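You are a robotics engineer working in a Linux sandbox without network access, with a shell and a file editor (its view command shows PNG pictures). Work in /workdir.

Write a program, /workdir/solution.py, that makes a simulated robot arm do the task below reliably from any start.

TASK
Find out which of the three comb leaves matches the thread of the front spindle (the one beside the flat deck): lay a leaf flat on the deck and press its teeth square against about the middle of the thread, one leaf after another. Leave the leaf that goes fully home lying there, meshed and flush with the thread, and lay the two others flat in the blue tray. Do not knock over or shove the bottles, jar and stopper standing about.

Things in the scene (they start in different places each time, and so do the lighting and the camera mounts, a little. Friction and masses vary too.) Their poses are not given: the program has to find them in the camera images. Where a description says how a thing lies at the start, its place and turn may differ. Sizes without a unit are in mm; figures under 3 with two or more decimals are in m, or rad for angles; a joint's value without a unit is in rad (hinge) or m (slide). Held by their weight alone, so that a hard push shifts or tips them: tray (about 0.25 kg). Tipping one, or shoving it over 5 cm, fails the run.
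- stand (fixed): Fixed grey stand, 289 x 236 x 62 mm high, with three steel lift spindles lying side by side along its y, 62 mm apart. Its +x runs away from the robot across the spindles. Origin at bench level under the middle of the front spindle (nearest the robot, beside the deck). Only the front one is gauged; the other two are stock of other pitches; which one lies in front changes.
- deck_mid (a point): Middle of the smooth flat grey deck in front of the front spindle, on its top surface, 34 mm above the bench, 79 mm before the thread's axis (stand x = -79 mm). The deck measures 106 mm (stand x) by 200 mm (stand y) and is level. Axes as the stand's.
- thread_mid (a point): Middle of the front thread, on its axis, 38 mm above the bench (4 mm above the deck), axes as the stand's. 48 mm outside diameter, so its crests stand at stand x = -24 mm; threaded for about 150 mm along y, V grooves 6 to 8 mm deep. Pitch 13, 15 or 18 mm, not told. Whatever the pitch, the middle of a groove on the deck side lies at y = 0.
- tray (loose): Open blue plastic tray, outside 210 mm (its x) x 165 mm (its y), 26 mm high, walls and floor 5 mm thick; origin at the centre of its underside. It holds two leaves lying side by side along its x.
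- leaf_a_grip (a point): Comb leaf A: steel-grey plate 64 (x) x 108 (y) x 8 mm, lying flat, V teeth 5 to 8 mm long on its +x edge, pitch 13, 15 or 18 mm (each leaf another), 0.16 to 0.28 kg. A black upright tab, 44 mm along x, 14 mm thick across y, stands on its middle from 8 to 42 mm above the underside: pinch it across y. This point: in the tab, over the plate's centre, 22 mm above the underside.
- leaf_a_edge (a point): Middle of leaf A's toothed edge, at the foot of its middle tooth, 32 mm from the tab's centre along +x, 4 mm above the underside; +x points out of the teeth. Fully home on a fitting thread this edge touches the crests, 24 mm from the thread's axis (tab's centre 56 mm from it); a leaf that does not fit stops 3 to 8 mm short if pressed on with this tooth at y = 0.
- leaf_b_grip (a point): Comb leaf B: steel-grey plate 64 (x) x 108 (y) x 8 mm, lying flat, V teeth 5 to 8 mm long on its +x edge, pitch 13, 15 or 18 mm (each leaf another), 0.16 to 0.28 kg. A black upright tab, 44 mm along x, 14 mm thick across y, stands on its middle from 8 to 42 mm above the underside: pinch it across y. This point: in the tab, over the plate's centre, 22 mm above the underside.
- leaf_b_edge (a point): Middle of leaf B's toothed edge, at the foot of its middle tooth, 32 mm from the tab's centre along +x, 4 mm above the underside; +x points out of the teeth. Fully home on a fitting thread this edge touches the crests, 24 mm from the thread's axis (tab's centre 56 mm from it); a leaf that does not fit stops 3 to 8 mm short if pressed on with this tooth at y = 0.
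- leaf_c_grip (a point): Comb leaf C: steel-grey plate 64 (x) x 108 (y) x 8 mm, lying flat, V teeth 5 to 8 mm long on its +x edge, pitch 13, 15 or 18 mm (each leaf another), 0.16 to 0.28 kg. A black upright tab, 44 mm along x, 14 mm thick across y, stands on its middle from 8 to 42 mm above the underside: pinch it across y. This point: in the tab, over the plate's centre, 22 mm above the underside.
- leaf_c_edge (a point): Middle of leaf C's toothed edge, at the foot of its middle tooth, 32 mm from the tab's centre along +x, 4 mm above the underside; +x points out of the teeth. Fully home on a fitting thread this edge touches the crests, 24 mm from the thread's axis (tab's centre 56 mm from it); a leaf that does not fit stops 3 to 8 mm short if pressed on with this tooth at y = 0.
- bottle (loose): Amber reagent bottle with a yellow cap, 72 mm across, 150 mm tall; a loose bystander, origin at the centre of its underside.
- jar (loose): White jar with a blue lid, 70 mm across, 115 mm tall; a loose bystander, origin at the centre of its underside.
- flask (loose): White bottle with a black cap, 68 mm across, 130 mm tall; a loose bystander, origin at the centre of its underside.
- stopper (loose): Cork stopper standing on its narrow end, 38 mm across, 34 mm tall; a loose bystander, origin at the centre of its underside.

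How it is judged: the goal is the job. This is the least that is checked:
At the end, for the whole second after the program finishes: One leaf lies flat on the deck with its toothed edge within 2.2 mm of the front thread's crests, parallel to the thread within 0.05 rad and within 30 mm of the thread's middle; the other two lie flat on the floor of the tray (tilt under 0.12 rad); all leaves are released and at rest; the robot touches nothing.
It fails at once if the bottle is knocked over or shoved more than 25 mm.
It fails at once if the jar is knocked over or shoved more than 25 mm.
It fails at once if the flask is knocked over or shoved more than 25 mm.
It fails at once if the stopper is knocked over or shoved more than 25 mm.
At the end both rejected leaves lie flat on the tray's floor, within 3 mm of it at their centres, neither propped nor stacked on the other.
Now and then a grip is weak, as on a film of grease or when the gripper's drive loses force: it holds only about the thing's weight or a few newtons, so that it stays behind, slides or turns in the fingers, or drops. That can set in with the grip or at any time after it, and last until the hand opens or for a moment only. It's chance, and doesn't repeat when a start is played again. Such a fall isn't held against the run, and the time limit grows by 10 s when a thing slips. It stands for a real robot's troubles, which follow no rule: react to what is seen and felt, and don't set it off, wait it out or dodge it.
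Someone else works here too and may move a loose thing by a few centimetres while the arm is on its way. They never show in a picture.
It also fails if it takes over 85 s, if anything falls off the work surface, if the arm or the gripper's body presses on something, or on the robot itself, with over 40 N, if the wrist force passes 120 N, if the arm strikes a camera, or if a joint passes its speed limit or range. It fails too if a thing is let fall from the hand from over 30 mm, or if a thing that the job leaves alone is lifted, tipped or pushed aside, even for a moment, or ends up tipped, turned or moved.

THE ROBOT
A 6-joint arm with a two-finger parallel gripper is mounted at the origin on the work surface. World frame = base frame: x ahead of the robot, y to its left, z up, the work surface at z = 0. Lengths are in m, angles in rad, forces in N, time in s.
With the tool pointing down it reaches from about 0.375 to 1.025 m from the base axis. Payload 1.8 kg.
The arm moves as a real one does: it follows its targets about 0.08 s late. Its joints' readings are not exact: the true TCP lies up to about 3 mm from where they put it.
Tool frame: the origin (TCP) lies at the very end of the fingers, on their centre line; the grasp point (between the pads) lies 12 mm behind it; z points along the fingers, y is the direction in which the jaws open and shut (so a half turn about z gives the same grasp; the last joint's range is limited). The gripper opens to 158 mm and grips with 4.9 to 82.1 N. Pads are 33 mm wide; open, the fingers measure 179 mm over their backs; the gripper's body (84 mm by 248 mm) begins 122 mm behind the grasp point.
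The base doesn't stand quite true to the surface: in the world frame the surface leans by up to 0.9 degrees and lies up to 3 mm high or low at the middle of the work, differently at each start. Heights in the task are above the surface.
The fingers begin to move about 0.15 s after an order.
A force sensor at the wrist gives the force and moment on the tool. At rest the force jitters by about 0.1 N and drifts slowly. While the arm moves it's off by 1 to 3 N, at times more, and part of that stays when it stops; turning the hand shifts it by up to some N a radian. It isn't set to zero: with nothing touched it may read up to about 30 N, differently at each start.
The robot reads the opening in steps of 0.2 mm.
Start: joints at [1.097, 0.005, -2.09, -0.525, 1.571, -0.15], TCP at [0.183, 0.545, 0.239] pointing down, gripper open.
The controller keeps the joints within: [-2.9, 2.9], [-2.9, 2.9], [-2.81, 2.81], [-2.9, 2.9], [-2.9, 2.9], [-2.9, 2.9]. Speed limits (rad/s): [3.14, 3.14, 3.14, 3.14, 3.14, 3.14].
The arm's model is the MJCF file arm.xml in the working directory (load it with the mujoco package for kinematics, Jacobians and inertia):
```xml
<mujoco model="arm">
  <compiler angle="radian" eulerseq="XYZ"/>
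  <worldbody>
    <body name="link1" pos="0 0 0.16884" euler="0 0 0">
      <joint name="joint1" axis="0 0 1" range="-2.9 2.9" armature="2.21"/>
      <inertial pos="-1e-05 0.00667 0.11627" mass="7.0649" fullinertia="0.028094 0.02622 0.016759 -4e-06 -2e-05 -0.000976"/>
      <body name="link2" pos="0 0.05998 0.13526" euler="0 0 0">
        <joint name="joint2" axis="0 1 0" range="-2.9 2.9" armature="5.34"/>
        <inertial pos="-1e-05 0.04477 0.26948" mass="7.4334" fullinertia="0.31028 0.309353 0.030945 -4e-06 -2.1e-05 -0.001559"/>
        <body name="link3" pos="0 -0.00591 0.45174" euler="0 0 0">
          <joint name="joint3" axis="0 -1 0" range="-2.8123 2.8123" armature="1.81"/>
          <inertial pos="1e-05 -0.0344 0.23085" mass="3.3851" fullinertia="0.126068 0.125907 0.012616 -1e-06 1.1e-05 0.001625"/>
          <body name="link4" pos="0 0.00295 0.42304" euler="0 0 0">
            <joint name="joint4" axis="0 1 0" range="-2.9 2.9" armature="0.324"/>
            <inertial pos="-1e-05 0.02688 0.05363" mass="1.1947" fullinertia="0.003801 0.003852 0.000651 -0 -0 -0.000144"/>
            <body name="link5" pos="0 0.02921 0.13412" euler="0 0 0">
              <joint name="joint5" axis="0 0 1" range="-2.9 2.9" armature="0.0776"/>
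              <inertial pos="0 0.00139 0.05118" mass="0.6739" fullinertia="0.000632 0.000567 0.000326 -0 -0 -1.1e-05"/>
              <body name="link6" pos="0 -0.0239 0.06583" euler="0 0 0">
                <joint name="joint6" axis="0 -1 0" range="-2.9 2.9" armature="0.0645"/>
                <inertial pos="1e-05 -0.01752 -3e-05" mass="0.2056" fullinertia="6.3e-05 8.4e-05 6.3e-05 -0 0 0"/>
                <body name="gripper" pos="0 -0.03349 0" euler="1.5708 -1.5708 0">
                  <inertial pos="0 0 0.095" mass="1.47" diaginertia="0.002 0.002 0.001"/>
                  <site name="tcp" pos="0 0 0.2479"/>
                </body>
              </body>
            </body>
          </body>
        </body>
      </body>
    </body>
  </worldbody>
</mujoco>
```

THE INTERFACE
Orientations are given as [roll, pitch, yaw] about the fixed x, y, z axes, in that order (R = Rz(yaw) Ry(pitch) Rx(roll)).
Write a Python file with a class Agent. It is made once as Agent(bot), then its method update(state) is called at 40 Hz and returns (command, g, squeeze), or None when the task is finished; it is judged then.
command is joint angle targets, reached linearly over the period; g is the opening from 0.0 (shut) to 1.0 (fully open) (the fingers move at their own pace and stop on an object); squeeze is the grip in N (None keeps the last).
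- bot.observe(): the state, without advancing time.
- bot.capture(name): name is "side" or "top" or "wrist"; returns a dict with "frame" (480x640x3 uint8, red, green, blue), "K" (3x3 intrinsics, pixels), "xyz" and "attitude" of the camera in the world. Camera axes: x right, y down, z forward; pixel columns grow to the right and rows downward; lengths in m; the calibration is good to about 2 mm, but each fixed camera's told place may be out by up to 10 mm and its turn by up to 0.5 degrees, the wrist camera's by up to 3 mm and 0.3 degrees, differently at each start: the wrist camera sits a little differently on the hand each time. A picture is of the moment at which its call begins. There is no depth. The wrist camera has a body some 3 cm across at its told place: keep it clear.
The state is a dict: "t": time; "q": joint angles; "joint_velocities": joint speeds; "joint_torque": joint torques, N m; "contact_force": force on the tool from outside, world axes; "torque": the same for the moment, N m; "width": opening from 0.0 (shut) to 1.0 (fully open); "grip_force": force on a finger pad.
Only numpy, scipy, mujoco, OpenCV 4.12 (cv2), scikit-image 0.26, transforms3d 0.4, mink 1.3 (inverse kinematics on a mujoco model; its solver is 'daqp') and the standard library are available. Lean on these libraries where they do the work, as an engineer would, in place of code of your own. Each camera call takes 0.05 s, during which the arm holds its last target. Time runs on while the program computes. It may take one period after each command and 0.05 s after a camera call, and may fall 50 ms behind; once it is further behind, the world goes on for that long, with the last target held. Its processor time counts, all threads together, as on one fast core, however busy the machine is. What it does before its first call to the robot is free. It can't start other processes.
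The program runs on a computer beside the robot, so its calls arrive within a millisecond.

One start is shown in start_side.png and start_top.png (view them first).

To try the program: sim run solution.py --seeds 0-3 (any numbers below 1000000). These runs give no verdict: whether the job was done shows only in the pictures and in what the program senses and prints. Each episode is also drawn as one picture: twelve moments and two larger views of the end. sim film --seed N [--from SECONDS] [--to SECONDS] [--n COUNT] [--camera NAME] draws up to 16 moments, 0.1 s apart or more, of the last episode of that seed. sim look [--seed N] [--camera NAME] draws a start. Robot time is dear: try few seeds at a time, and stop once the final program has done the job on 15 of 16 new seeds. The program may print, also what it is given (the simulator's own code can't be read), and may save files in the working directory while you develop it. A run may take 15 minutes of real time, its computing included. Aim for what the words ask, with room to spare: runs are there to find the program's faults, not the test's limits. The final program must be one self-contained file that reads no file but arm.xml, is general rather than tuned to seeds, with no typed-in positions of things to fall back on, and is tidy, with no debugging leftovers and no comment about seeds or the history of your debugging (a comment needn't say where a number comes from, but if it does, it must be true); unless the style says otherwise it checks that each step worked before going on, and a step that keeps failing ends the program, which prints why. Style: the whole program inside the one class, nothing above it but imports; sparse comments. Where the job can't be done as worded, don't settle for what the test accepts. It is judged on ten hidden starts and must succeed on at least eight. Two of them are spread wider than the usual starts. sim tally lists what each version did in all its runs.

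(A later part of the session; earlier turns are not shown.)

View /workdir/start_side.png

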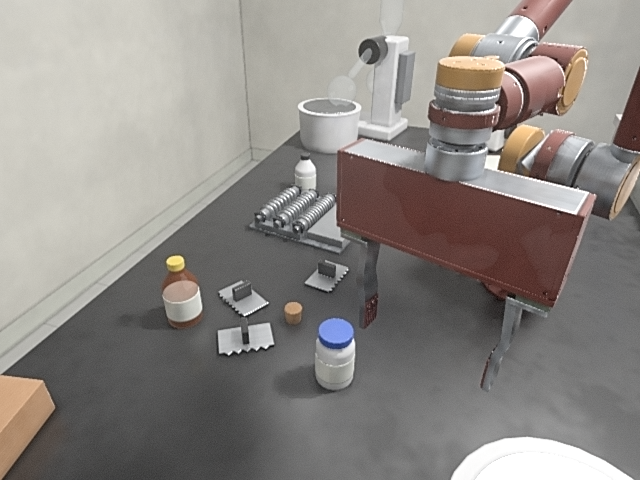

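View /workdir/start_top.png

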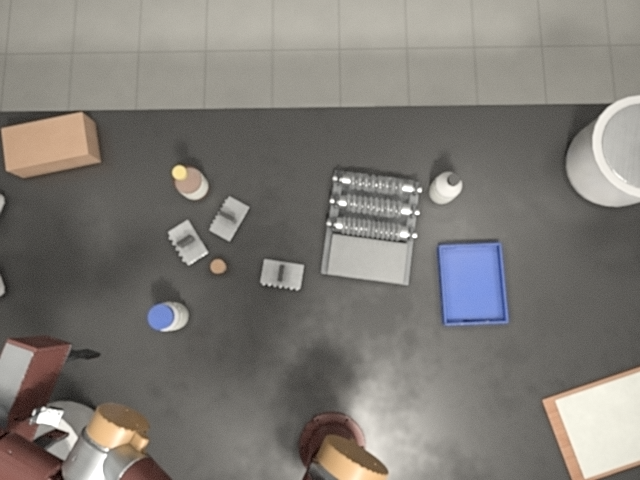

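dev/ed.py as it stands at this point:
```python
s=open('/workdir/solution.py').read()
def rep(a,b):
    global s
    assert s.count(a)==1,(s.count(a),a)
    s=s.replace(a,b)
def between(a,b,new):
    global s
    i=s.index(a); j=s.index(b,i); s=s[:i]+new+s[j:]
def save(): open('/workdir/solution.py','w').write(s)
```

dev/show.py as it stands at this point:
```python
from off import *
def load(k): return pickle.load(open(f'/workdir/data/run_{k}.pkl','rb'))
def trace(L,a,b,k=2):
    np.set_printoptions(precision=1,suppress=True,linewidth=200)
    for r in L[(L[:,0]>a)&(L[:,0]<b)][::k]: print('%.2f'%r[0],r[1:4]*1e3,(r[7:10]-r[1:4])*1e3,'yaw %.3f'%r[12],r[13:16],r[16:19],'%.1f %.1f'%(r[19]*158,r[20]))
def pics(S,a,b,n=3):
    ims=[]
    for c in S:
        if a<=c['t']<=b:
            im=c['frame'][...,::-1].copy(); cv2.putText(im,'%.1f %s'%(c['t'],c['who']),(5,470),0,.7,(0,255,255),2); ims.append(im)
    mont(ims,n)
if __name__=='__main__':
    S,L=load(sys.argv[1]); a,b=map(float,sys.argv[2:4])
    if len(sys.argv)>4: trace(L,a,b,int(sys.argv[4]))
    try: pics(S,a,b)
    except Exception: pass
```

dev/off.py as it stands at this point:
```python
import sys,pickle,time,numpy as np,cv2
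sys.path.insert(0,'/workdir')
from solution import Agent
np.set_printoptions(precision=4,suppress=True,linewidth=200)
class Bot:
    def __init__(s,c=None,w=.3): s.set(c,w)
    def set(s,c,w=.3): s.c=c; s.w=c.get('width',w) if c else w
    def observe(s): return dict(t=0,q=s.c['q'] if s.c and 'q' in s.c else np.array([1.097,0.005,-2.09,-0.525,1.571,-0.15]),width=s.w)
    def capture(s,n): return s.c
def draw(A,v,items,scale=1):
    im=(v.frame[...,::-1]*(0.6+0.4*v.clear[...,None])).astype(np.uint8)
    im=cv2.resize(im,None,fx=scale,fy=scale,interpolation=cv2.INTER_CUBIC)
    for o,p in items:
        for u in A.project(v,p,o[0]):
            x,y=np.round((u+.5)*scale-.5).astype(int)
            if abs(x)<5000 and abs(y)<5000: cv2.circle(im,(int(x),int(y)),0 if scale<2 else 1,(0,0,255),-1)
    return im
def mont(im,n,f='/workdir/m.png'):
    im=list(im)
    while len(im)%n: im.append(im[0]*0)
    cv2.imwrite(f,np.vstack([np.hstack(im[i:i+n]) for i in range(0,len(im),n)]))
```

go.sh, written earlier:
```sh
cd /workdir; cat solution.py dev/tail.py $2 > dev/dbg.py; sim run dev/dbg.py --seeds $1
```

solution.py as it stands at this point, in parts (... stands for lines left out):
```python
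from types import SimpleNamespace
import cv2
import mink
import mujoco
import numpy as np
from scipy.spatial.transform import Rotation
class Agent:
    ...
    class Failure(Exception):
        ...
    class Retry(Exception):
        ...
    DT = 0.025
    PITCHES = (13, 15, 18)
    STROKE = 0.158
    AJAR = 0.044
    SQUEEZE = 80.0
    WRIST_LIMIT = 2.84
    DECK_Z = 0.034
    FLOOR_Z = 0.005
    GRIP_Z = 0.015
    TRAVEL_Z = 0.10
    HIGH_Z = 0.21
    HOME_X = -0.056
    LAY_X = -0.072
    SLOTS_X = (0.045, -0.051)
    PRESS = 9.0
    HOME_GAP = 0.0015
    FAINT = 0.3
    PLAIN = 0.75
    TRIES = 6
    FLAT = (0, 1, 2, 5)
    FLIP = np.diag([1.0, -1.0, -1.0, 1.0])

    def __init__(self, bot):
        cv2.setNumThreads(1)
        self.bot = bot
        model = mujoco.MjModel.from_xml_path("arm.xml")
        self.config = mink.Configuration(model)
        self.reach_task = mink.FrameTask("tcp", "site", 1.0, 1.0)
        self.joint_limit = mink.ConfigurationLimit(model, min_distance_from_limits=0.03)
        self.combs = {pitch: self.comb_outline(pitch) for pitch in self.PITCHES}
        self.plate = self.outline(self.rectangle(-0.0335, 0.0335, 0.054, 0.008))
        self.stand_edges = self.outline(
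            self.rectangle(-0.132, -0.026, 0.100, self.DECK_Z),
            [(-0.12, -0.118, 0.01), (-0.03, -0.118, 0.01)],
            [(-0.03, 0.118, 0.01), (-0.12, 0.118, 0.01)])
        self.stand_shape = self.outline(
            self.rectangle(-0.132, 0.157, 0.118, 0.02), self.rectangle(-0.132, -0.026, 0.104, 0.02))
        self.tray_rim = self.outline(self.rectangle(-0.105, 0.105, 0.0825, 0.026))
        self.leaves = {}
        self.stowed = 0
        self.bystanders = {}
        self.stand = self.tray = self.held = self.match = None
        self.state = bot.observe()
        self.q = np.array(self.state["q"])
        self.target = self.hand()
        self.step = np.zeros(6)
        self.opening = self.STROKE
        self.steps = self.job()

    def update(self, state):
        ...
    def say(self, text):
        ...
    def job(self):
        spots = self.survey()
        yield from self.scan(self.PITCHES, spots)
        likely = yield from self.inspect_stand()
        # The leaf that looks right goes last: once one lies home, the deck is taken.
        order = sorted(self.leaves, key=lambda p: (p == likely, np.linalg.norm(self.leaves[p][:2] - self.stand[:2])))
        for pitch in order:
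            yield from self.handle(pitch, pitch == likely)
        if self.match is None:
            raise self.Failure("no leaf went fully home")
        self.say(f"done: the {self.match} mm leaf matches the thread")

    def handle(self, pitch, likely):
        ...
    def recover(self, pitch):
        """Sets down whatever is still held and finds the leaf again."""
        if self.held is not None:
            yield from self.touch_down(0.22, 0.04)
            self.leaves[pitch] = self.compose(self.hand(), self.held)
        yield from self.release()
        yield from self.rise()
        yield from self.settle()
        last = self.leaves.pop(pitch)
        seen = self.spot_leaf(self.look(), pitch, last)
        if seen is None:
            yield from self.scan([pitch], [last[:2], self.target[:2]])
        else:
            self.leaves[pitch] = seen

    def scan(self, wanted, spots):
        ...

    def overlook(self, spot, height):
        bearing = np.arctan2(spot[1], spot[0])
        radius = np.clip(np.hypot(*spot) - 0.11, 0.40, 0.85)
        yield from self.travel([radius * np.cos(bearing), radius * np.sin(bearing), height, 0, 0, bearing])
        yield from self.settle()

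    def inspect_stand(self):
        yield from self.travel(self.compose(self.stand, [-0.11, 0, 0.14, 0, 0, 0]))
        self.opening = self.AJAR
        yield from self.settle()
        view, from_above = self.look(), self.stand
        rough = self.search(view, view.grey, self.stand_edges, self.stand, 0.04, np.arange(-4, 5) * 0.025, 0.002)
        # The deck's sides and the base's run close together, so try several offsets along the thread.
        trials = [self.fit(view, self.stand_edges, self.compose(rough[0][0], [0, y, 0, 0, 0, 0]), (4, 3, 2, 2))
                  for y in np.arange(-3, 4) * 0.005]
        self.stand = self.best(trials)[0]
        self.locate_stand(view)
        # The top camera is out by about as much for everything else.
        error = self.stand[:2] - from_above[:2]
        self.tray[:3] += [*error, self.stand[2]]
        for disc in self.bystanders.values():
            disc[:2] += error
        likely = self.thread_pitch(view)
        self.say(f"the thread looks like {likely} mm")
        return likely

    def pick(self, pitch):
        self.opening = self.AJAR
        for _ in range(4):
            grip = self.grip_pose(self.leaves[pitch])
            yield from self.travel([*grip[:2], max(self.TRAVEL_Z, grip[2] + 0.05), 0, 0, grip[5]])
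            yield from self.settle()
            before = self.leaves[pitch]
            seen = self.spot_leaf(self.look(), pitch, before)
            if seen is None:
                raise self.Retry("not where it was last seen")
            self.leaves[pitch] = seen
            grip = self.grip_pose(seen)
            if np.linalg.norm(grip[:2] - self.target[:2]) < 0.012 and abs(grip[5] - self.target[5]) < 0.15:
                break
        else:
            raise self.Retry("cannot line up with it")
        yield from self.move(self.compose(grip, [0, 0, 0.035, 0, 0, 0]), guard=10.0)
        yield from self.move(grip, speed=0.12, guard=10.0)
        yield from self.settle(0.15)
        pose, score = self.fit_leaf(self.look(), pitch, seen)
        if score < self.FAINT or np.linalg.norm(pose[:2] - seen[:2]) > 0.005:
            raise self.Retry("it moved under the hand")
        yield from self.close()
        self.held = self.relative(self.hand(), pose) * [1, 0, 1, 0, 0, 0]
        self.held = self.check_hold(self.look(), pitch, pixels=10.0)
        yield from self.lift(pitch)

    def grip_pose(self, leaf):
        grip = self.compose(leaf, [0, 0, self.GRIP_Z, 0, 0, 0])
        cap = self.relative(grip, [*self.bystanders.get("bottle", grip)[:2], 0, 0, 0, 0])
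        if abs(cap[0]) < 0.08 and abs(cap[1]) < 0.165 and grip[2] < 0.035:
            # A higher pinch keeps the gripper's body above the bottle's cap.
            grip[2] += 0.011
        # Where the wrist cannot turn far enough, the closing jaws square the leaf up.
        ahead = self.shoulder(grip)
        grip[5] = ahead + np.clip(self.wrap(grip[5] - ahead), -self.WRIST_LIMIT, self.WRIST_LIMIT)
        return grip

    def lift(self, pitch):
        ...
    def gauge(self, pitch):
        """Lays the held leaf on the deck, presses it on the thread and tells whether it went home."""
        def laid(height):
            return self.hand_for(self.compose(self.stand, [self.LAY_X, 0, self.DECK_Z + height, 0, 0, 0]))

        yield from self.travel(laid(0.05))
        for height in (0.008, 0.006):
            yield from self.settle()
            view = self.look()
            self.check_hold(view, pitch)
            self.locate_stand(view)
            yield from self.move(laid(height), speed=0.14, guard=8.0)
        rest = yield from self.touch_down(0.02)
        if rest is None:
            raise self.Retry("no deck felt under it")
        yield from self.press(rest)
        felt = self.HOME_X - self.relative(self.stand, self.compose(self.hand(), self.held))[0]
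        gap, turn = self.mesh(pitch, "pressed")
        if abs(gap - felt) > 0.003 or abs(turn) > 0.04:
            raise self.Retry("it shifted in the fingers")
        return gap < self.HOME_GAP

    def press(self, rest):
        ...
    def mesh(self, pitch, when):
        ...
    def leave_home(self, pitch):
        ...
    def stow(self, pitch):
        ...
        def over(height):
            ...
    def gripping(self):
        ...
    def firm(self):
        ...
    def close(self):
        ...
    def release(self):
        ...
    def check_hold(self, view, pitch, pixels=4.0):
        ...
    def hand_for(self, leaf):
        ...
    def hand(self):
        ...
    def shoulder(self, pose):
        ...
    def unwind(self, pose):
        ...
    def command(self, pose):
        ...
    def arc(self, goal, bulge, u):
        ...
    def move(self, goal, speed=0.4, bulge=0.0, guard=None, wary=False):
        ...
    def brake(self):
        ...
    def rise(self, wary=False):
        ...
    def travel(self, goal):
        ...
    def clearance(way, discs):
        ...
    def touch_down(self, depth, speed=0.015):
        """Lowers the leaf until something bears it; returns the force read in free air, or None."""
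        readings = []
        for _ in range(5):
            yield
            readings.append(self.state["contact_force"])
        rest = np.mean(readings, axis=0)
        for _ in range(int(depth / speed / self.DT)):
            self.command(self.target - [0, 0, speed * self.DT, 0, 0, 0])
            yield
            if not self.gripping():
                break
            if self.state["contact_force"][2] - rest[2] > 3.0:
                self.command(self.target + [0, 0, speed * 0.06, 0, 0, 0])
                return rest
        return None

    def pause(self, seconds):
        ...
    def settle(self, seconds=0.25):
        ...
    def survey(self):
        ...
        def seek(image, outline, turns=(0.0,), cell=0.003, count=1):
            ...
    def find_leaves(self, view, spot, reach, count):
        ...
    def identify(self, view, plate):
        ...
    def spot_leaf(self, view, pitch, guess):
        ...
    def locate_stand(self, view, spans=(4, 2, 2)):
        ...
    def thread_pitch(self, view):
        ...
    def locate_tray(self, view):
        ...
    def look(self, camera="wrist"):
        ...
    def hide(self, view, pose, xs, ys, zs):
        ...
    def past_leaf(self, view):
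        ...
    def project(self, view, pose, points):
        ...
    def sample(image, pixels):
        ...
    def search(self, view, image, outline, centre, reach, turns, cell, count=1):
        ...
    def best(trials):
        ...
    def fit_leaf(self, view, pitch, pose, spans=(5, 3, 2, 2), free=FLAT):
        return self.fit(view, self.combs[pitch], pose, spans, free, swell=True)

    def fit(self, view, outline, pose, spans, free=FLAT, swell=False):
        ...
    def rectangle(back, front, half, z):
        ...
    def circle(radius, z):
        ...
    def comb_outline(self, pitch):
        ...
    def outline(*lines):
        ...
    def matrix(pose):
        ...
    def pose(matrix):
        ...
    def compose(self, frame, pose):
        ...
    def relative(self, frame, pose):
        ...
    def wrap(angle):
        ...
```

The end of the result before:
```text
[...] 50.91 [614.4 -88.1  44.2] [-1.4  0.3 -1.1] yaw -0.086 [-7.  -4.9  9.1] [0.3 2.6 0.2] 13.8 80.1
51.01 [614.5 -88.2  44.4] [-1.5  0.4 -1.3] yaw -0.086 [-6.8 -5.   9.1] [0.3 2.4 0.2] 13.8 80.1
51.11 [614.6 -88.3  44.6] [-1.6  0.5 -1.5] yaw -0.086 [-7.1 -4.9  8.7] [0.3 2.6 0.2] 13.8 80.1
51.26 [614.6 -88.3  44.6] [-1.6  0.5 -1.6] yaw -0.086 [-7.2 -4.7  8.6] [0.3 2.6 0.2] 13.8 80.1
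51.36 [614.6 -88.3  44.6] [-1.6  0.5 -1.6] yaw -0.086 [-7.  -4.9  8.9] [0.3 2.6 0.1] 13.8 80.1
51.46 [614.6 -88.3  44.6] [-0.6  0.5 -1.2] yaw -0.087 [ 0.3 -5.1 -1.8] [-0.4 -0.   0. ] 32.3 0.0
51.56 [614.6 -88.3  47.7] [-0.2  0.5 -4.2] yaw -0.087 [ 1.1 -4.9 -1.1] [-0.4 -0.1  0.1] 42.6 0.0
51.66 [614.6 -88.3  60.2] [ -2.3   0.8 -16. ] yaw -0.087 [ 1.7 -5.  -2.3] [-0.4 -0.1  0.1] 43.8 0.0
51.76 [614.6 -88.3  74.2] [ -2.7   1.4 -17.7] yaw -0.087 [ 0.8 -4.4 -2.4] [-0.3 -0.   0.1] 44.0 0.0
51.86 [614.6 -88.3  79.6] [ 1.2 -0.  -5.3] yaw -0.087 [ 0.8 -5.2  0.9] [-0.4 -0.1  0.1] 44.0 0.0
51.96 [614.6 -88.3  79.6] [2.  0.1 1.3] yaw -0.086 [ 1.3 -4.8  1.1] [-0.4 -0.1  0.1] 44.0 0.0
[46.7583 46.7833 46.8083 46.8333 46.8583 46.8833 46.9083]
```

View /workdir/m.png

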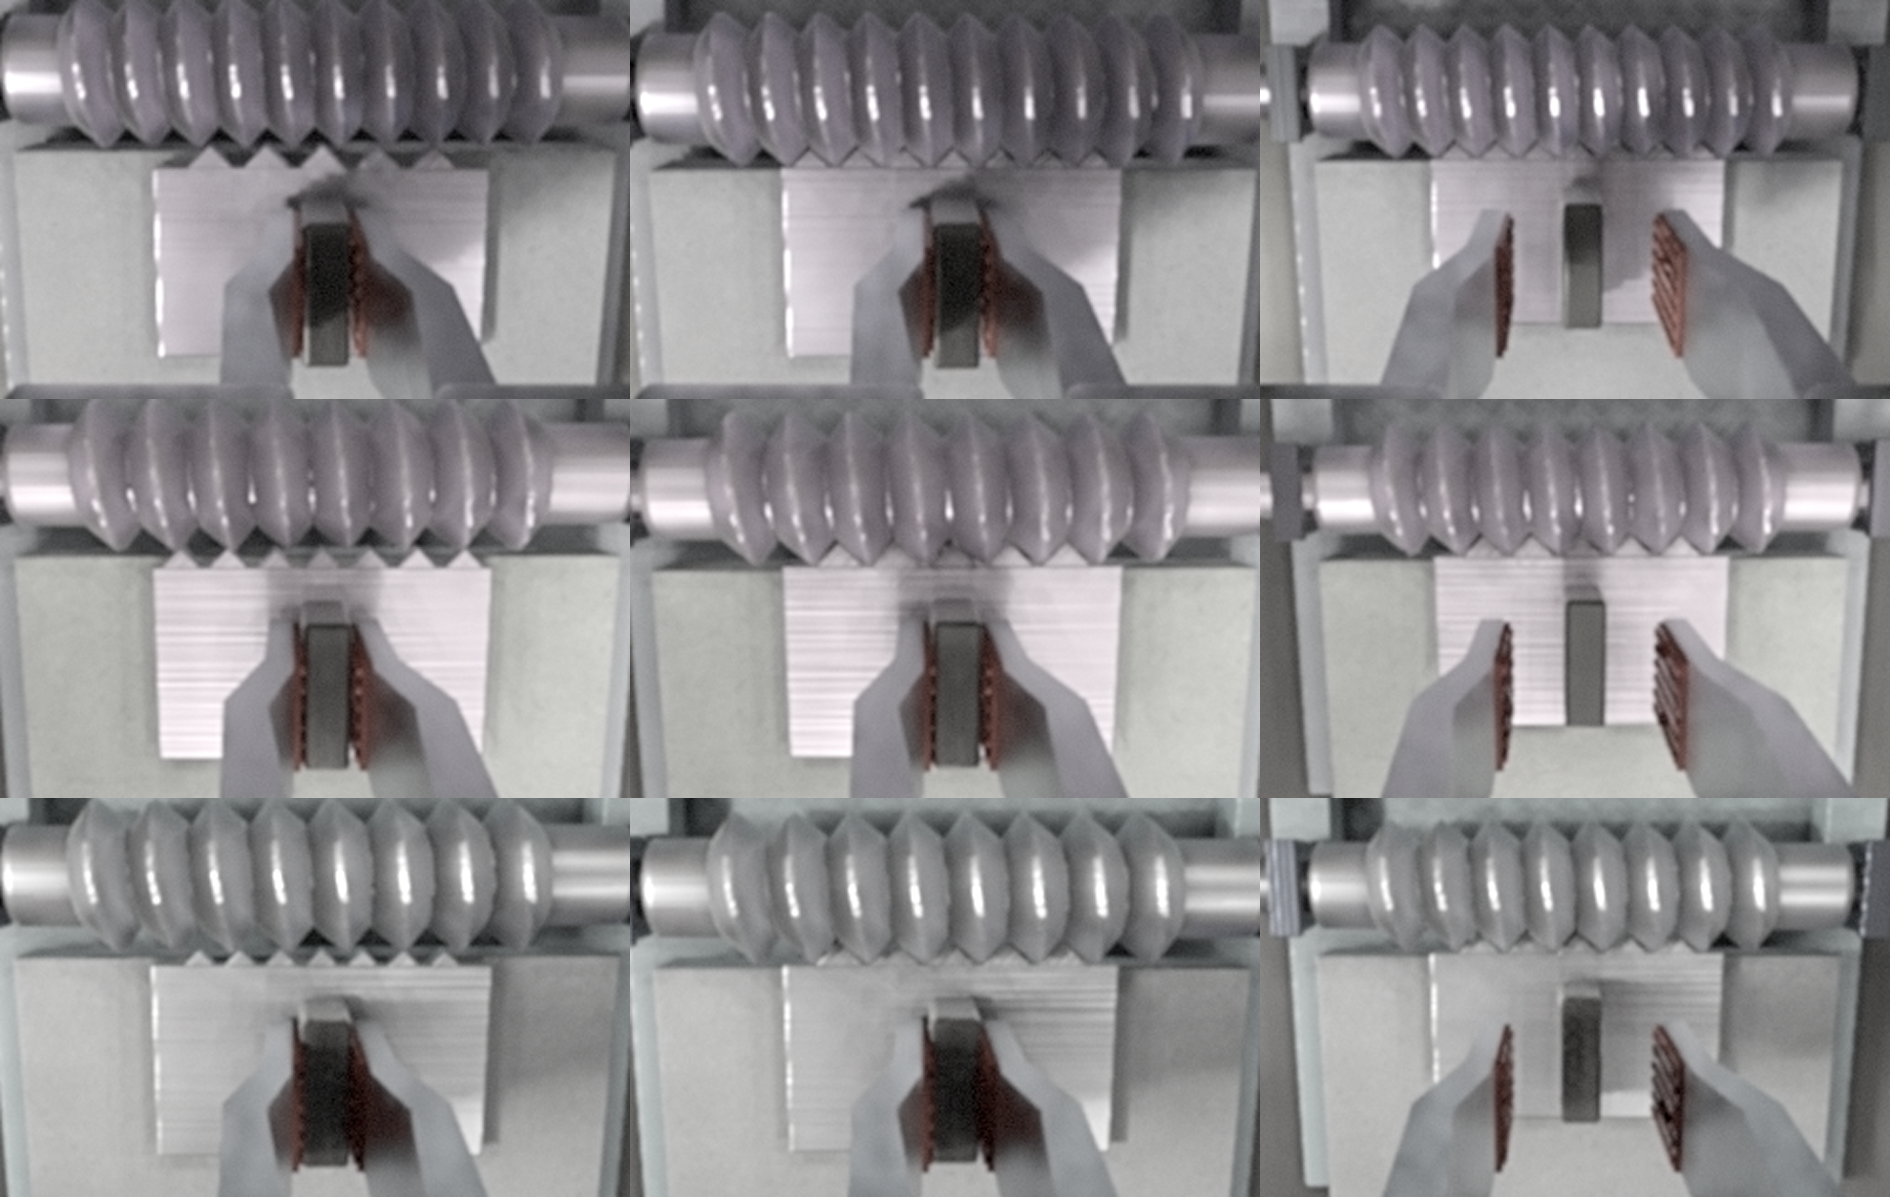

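```bash
cd /workdir; python - <<'E'
import sys; sys.path.insert(0,'dev')
from ed import *
rep('''            yield from self.touch_down(0.22, 0.04)
''','''            if np.linalg.norm(self.target[:2] - self.seat[:2]) < 0.03:
                yield from self.move([*self.target[:2], self.seat[2], *self.target[3:]], speed=0.15, guard=8.0)
            else:
                yield from self.touch_down(0.22, 0.035)
''')
rep('''        yield from self.close()
''','''        self.seat = self.target
        yield from self.close()
''')
rep('''                self.command(self.target + [0, 0, speed * 0.06, 0, 0, 0])
''','''                self.seat = np.r_[self.target[:2], self.hand()[2], self.target[3:]]
                self.command(self.seat)
''')
rep('''        self.stand = self.tray = self.held = self.match = None
''','''        self.stand = self.tray = self.match = None
        self.held = None  # the leaf's pose in the hand
        self.seat = None  # the hand's pose when that leaf last rested on something
''')
rep("    HOME_GAP = 0.0015\n","    FIT_GAP = 0.0022\n    HOME_GAP = 0.0013\n")
rep("return gap < self.HOME_GAP","return gap < self.FIT_GAP")
save()
E
cat > dev/drop.py <<'E'

_B=Agent
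class Agent(_B):
    PLAN=[('deck',.118),('tray',.088)]
    def update(s,st):
        r=super().update(st)
        if not hasattr(s,'n'): s.n=0; s.plan=list(s.PLAN)
        if r is None: return r
        if s.held is not None and s.plan and s.n==0 and s.firm():
            w,y=s.plan[0]; p=s.relative(s.stand if w=='deck' else s.tray,s.compose(s.hand(),s.held))
            v=abs(s.step[1])/.025
            if y-.03<p[1]-v*.27<y and abs(p[0])<.17: s.n=8; s.plan.pop(0); s.say(f'  INJECT {w} {p[:3]} {v:.2f}')
        if s.n: s.n-=1; return r[0],.16,r[2]
        return r
E
bash dev/go.sh 7-8 dev/drop.py
```

```text
seed 7: ran (51.26 s, 1.06 s of it while the program computed)
  peaks (forces smoothed over 0.04 s; joint_speed as a share of its limit): {'wrist_N': 15.14, 'joint_speed': 0.81}
  printed:
      3.4 s  the thread looks like 18 mm
     11.9 s  13 mm leaf pressed: 4.2 mm short, -0.4 mm along, 0.006 rad
     17.8 s  13 mm leaf in the tray at 45, -1, 3 mm, 0.00 rad
     23.5 s    INJECT deck [-0.14469778  0.2347325   0.0837959 ] 0.45
     23.9 s  15 mm leaf: it fell from the fingers
     33.0 s  15 mm leaf pressed: 4.4 mm short, -1.8 mm along, 0.002 rad
     38.9 s  15 mm leaf in the tray at -51, -1, 2 mm, 0.00 rad
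     48.6 s  18 mm leaf pressed: 0.5 mm short, 0.3 mm along, 0.008 rad
     49.6 s  18 mm leaf let go: 0.4 mm short, -0.0 mm along, 0.014 rad
     49.9 s  done: the 18 mm leaf matches the thread
    saved 19561 by ['bottle', 'jar', 'stopper', 'flask']
seed 8: ran (59.72 s, 1.47 s of it while the program computed)
  peaks (forces smoothed over 0.04 s; joint_speed as a share of its limit): {'wrist_N': 15.62, 'joint_speed': 0.52}; upsets: ['leaf_a was moved 16 mm at 3.8 s']
  printed:
      3.2 s  the thread looks like 18 mm
      7.2 s  13 mm leaf: the grip went weak
     11.8 s    INJECT deck [-0.05838337  0.23899278  0.08453142] 0.45
     12.2 s  13 mm leaf: it fell from the fingers
     20.8 s  13 mm leaf pressed: 3.9 mm short, 0.1 mm along, -0.002 rad
     22.4 s    INJECT tray [0.02115515 0.20428271 0.08334442] 0.46
     22.8 s  13 mm leaf: it fell from the fingers
     30.7 s  13 mm leaf in the tray at 46, -1, 5 mm, -0.00 rad
     40.5 s  15 mm leaf pressed: 4.5 mm short, -1.6 mm along, 0.006 rad
     45.9 s  15 mm leaf in the tray at -51, -1, 5 mm, 0.00 rad
     57.0 s  18 mm leaf pressed: -0.2 mm short, 1.1 mm along, -0.003 rad
     58.0 s  18 mm leaf let go: -0.1 mm short, 1.3 mm along, -0.005 rad
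     58.4 s  done: the 18 mm leaf matches the thread
    saved 347705 by ['bottle', 'jar', 'stopper', 'flask']
seed 7 drawn, picture: /workdir/pics/film_16_7.png
seed 8 drawn, picture: /workdir/pics/film_16_8.png
2 run
```

```bash
cd /workdir; cat > dev/t5.py <<'E'
from show import *
ims=[]
for k in sys.argv[1:]:
    S,L=load(k)
    for i,c in enumerate(S):
        if c['who'] not in('recover','scan') or c['t']<4: continue
        for c in S[i:i+3]:
            A=Agent(Bot(c)); v=A.look(); f=A.find_leaves(v,v.hand[:2],.1,2)
            print(k,'%.1f'%c['t'],c['who'],{p:(x,round(A.fit_leaf(v,p,x,())[1],2)) for p,x in f.items()})
            im=draw(A,v,[(A.combs[p],x) for p,x in f.items()]); cv2.putText(im,'%.1f %s'%(c['t'],c['who']),(5,360),0,.7,(0,255,255),2); ims.append(im[:370])
mont(ims,3)
E
python dev/t5.py 19561 347705
```

View /workdir/m.png

```text
19561 24.6 recover {15: (array([ 0.6214,  0.1119,  0.0029,  0.    ,  0.    , -0.1179]), 0.84)}
19561 25.6 pick {15: (array([ 0.6211,  0.1117,  0.0007,  0.    ,  0.    , -0.1089]), 0.93)}
19561 26.8 pick {15: (array([ 0.6218,  0.112 ,  0.002 ,  0.    ,  0.    , -0.11  ]), 0.84)}
347705 8.4 recover {13: (array([ 0.4903,  0.2086, -0.0015,  0.    ,  0.    ,  0.1457]), 0.93)}
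347705 8.8 pick {13: (array([ 0.4906,  0.2087, -0.0004,  0.    ,  0.    ,  0.1456]), 0.92)}
347705 10.0 pick {13: (array([ 0.4908,  0.2091, -0.0007,  0.    ,  0.    ,  0.1441]), 0.88)}
347705 12.9 recover {13: (array([0.4704, 0.0639, 0.0005, 0.    , 0.    , 0.1224]), 0.94), 15: (array([ 0.48  , -0.044 ,  0.0214,  0.    ,  0.    , -1.4575]), 0.64)}
347705 14.1 pick {13: (array([0.4699, 0.0644, 0.0004, 0.    , 0.    , 0.12  ]), 0.94)}
347705 15.3 pick {13: (array([ 0.4699,  0.0648, -0.0003,  0.    ,  0.    ,  0.1182]), 0.87)}
347705 23.7 recover {13: (array([ 0.4621, -0.3688,  0.0154,  0.1899,  0.0229, -0.1847]), 0.89), 15: (array([ 0.4551, -0.4392,  0.0028,  0.    ,  0.    ,  1.4103]), 0.53)}
347705 24.6 pick {13: (array([ 0.462 , -0.3687,  0.0145,  0.1853,  0.0199, -0.1868]), 0.93)}
347705 25.9 pick {18: (array([ 0.4493, -0.4159,  0.0034,  0.    ,  0.    , -0.1701]), 0.52), 13: (array([ 0.4629, -0.3688,  0.0175,  0.1938,  0.0241, -0.1813]), 0.88), 15: (array([ 0.4583, -0.4306,  0.0382,  0.    ,  0.    ,  1.417 ]), 0.68)}
```

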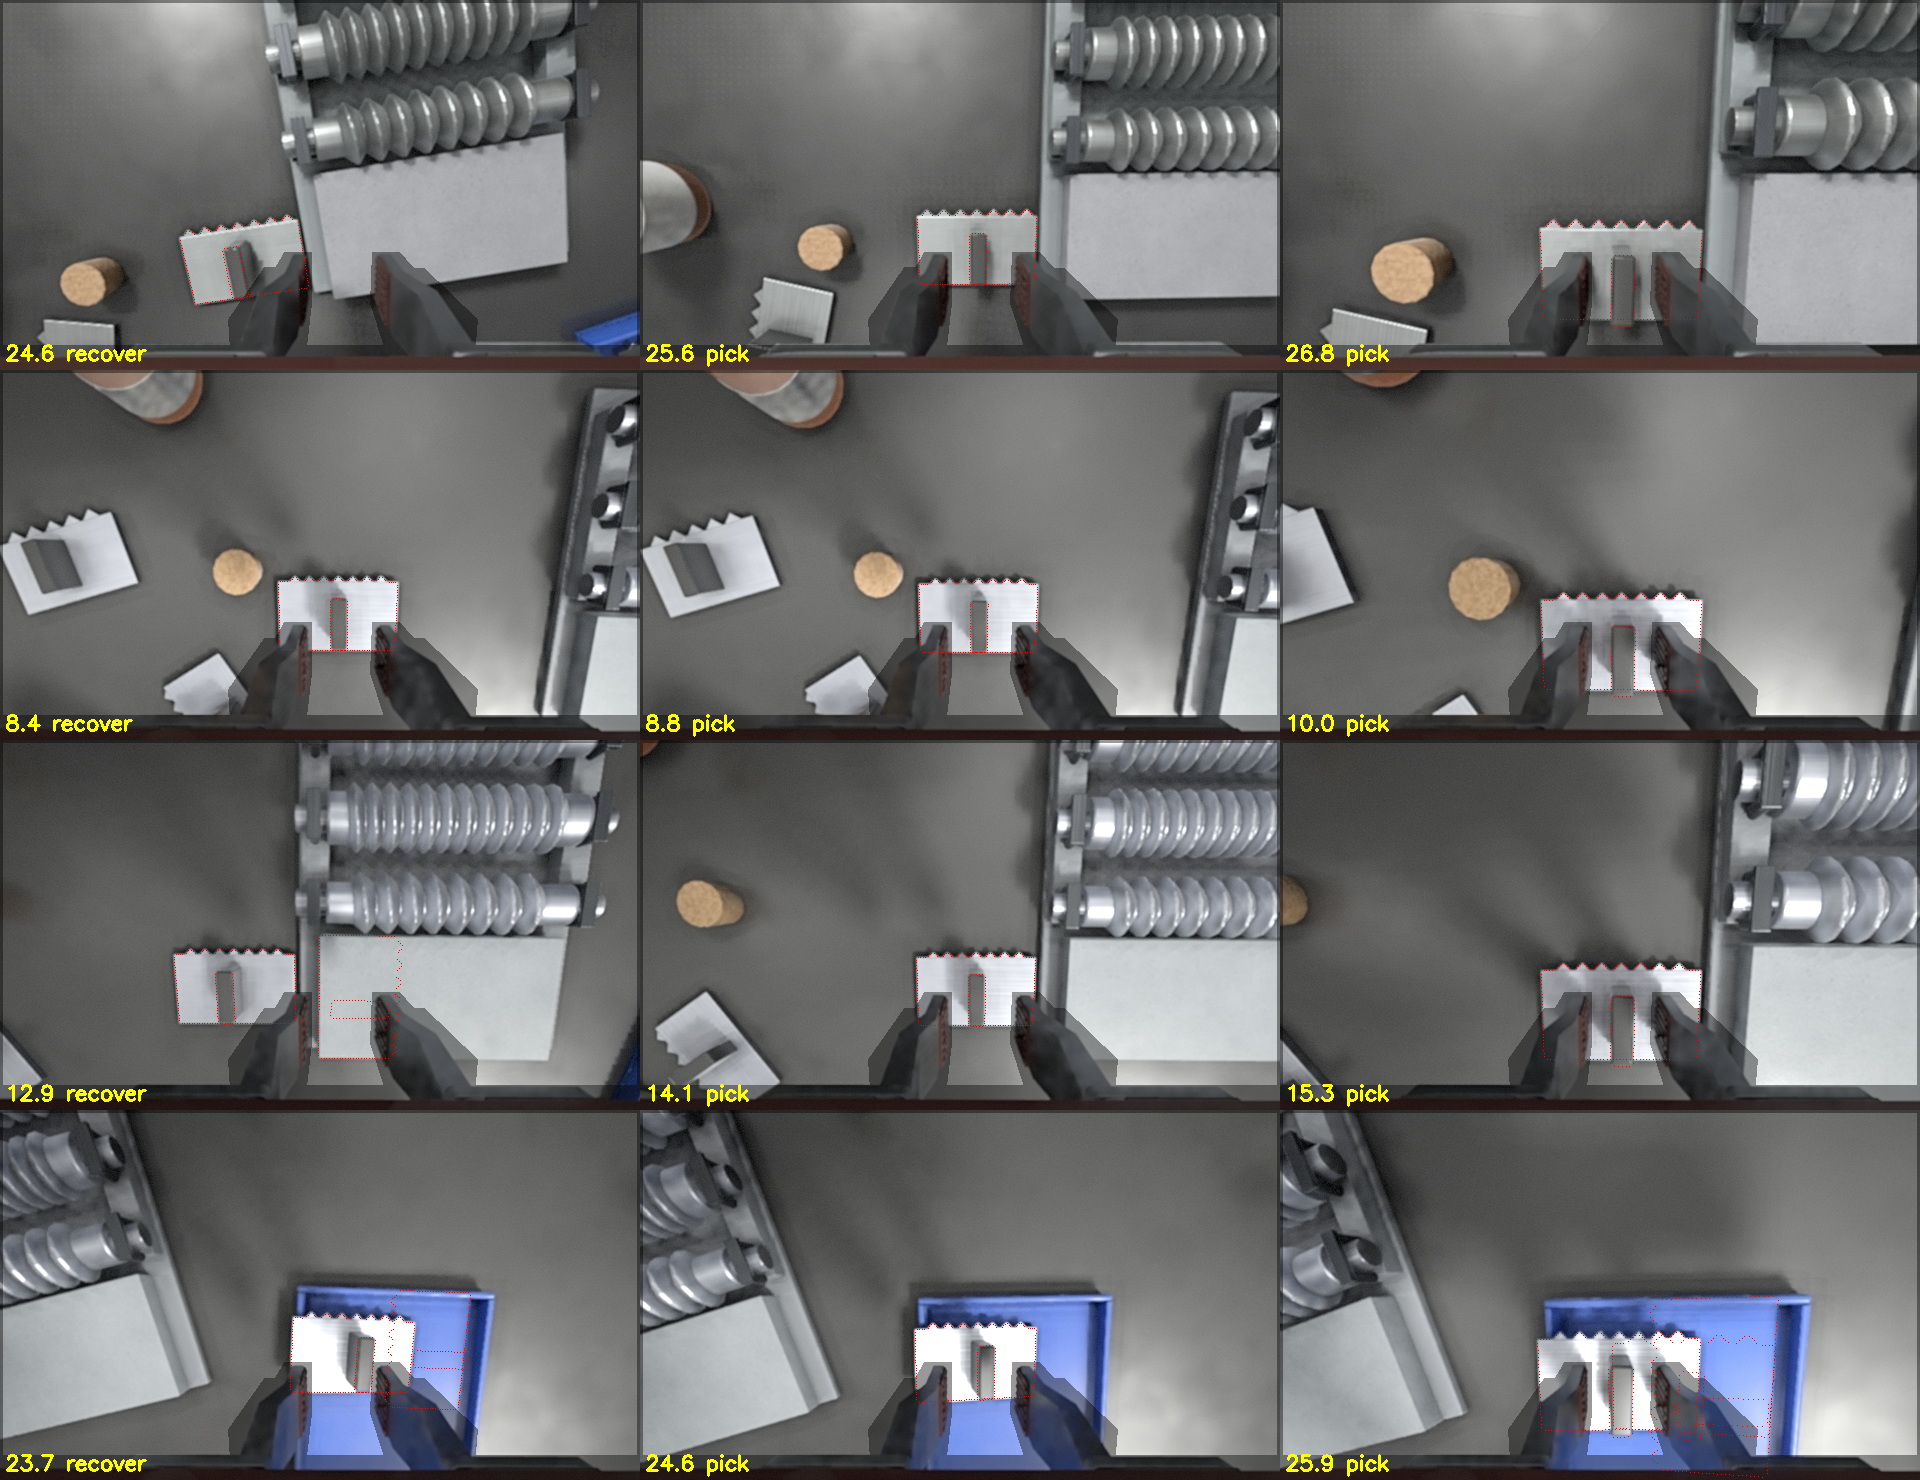

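```bash
cd /workdir; python - <<'E'
import sys; sys.path.insert(0,'dev')
from ed import *
rep('''        return self.fit(view, self.combs[pitch], pose, spans, free, swell=True)
''','''        """As fit, with the teeth making half the score: any corner can pass for a plate."""
        points, normals = self.combs[pitch]
        pose, score = self.fit(view, (points, normals), pose, spans, free, swell=True)
        teeth = points[:, 0] > 0.0325
        return pose, (score + self.fit(view, (points[teeth], normals[teeth]), pose, ())[1]) / 2
''')
rep('''        grip[5] = ahead + np.clip(self.wrap(grip[5] - ahead), -self.WRIST_LIMIT, self.WRIST_LIMIT)
''','''        turn, now = self.wrap(grip[5] - ahead), self.target[5] - self.shoulder(self.target)
        if abs(turn) > np.pi - 0.06 and abs(now) > 2.5:
            turn = np.copysign(turn, now)
        grip[5] = ahead + np.clip(turn, -self.WRIST_LIMIT, self.WRIST_LIMIT)
''')
rep('''        yield from self.travel(self.compose(self.stand, [-0.11, 0, 0.14, 0, 0, 0]))
        self.opening = self.AJAR
''','''        self.opening = self.AJAR
        yield from self.travel(self.compose(self.stand, [-0.10, 0, 0.14, 0, 0, 0]))
''')
rep('''    def pick(self, pitch):
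        self.opening = self.AJAR
''','''    def pick(self, pitch):
''')
save()
E
cat > dev/t6.py <<'E'
from show import *
import glob,collections
R=collections.defaultdict(list)
for f in sorted(glob.glob('data/run_*.pkl')):
    k=f[9:-4]; S,L=load(k); pitch=None
    for i,c in enumerate(S):
        if c['cam']!='wrist': continue
        A=Agent(Bot(c)); A.say=lambda t:0; v=A.look(); A.stand=c['stand']; A.tray=c['tray']; A.held=c['held']; A.leaves=dict(c['leaves'])
        if c['who']=='scan' and c['t']<4:
            for p,x in S[i+1]['leaves'].items():
                R['scan'].append((A.fit_leaf(v,p,x)[1],k,c['t']))
                R['scanwrong'].append((max(A.fit_leaf(v,q,A.compose(x,[s,0,0,0,0,t]),(3,2,2))[1] for q in A.PITCHES for s,t in((0,0),(.003,np.pi)) if q!=p or t),k,c['t']))
        if c['who']=='inspect_stand':
            st=S[i+1]['stand']; R['stand0'].append((A.fit(v,A.stand_edges,st,(2,))[1],k,0))
            R['standwrong'].append((max([s for p,s in [A.fit(v,A.stand_edges,A.compose(st,[0,y,0,0,0,0]),(4,3,2,2)) for y in(-.01,.01)] if np.linalg.norm(p[:2]-st[:2])>.003]+[0])-R['stand0'][-1][0],k,0))
            y, angle = np.meshgrid(np.arange(-0.066, 0.0661, 0.001), np.linspace(-1.0, 1.0, 15))
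            points = np.stack([0.022 * np.sin(angle), y, 0.038 + 0.022 * np.cos(angle)], axis=-1)
            rows = A.sample(v.grey, A.project(v, st, points)); rows -= rows.mean(axis=1, keepdims=True)
            a=sorted(np.abs(rows @ np.exp(2e3j * np.pi * y[0] / p)).sum() for p in A.PITCHES); R['threadratio'].append((a[2]/a[1],k,0))
        if c['who']=='pick' and c['held'] is None:
            pitch=min(c['leaves'],key=lambda p:np.linalg.norm(c['leaves'][p][:2]-v.hand[:2]))
            x=S[i+1]['leaves'].get(pitch,c['leaves'][pitch])
            R['pick' if v.hand[2]>.08 else 'low'].append((A.fit_leaf(v,pitch,x)[1],k,c['t']))
        elif c['held'] is not None and c['who']!='mesh':
            R['hold_'+c['who']].append((A.fit_leaf(v,pitch,A.compose(v.hand,A.held))[1],k,c['t']))
        if c['who'] in('gauge','mesh'): R['stand'].append((A.fit(A.past_leaf(v),A.stand_edges,A.stand,(4,2,2))[1],k,c['t']))
        if c['who']=='mesh':
            try: A.mesh(pitch,''); R['mesh'].append((A.fit_leaf(v,pitch,A.leaves[pitch],())[1],k,c['t']))
            except Exception as e: print(k,c['t'],e)
        if c['who']=='stow':
            o=A.fit
            def ff(*a,**kw):
                r=o(*a,**kw); R['tray'].append((r[1],k,c['t'])); return r
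            A.fit=ff; A.locate_tray(v); A.fit=o
            if c['held'] is None: R['intray'].append((A.fit_leaf(v,pitch,c['leaves'][pitch])[1],k,c['t']))
for n,r in R.items():
    r.sort(); print(n,len(r),'median %.2f max %.2f'%(r[len(r)//2][0],r[-1][0]),[(round(float(a),2),b,round(c,1)) for a,b,c in r[:4]])
E
python dev/t6.py; python dev/t5.py 347705 | tail -5 | cut -c1-250
python - <<'E'
import sys; sys.path.insert(0,'/workdir/dev')
from off import *
for z in (.02,.1,.25):
  A=Agent(Bot())
  for u in np.linspace(0,1,60): A.command(A.target*.8+.2*np.array([.5,0,z,0,0,0]))
  for r in np.arange(.42,.24,-.005):
    A.command(np.array([r,0,z,0,0,0])); A.command(A.target); A.state['q']=A.q
    if np.abs(A.hand()-A.target).max()>.001: break
  print(z,r,A.q)
E
```

```text
scan 30 median 0.94 max 0.98 [(0.87, '381183', 1.5), (0.9, '212652', 1.5), (0.9, '231272', 1.6), (0.91, '19561', 1.5)]
scanwrong 30 median 0.64 max 0.71 [(0.56, '381183', 1.5), (0.58, '304025', 1.5), (0.59, '59855', 1.6), (0.59, '212652', 1.5)]
stand0 10 median 0.96 max 0.97 [(0.94, '175359', 0), (0.94, '304025', 0), (0.94, '290082', 0), (0.94, '104111', 0)]
standwrong 10 median -0.24 max -0.23 [(-0.25, '381183', 0), (-0.25, '212652', 0), (-0.24, '347705', 0), (-0.24, '104111', 0)]
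threadratio 10 median 5.15 max 5.91 [(4.03, '290082', 0), (4.16, '104111', 0), (4.19, '212652', 0), (4.31, '175359', 0)]
pick 42 median 0.95 max 0.97 [(0.63, '304025', 48.7), (0.91, '231272', 29.3), (0.91, '304025', 22.1), (0.91, '212652', 4.5)]
low 40 median 0.92 max 0.94 [(0.58, '304025', 50.2), (0.89, '304025', 23.4), (0.89, '19561', 21.1), (0.89, '212652', 38.4)]
hold_pick 40 median 0.95 max 0.97 [(0.75, '304025', 50.6), (0.94, '175359', 46.0), (0.94, '290082', 38.9), (0.94, '381183', 21.2)]
hold_lift 55 median 0.93 max 0.96 [(0.64, '381183', 12.8), (0.65, '381183', 28.6), (0.66, '212652', 31.1), (0.67, '231272', 22.4)]
hold_gauge 62 median 0.90 max 0.96 [(0.67, '19561', 8.6), (0.68, '212652', 26.8), (0.69, '19561', 29.1), (0.69, '381183', 41.0)]
stand 102 median 0.88 max 0.96 [(0.76, '175359', 49.9), (0.79, '59855', 43.2), (0.79, '231272', 34.5), (0.8, '231272', 48.4)]
mesh 40 median 0.84 max 0.94 [(0.52, '212652', 44.9), (0.55, '212652', 45.9), (0.58, '381183', 44.7), (0.63, '304025', 55.7)]
hold_stow 44 median 0.94 max 0.97 [(0.79, '381183', 30.4), (0.82, '175359', 17.1), (0.82, '381183', 14.1), (0.82, '175359', 16.5)]
tray 64 median 0.96 max 0.97 [(0.9, '231272', 23.7), (0.9, '231272', 25.1), (0.91, '231272', 24.3), (0.92, '104111', 35.6)]
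intray 20 median 0.95 max 0.96 [(0.92, '19561', 17.8), (0.93, '19561', 38.9), (0.94, '231272', 42.2), (0.94, '104111', 18.2)]
347705 14.1 pick {13: (array([0.4699, 0.0644, 0.0004, 0.    , 0.    , 0.12  ]), 0.96)}
347705 15.3 pick {13: (array([ 0.4699,  0.0648, -0.0003,  0.    ,  0.    ,  0.1182]), 0.93)}
347705 23.7 recover {13: (array([ 0.4621, -0.3688,  0.0154,  0.1899,  0.0229, -0.1847]), 0.93)}
347705 24.6 pick {13: (array([ 0.462 , -0.3687,  0.0145,  0.1853,  0.0199, -0.1868]), 0.95)}
347705 25.9 pick {13: (array([ 0.4629, -0.3688,  0.0175,  0.1938,  0.0241, -0.1813]), 0.93), 15: (array([ 0.4583, -0.4306,  0.0382,  0.    ,  0.    ,  1.417 ]), 0.52)}
0.02 0.42 [-0.2068  0.2745 -2.5958 -1.3596  1.5708 -0.2068]
0.1 0.42 [-0.2068 -0.0208 -2.556  -0.9733  1.5708 -0.2068]
0.25 0.42 [-0.2068 -0.3222 -2.3658 -0.3969  1.5708 -0.2068]
```

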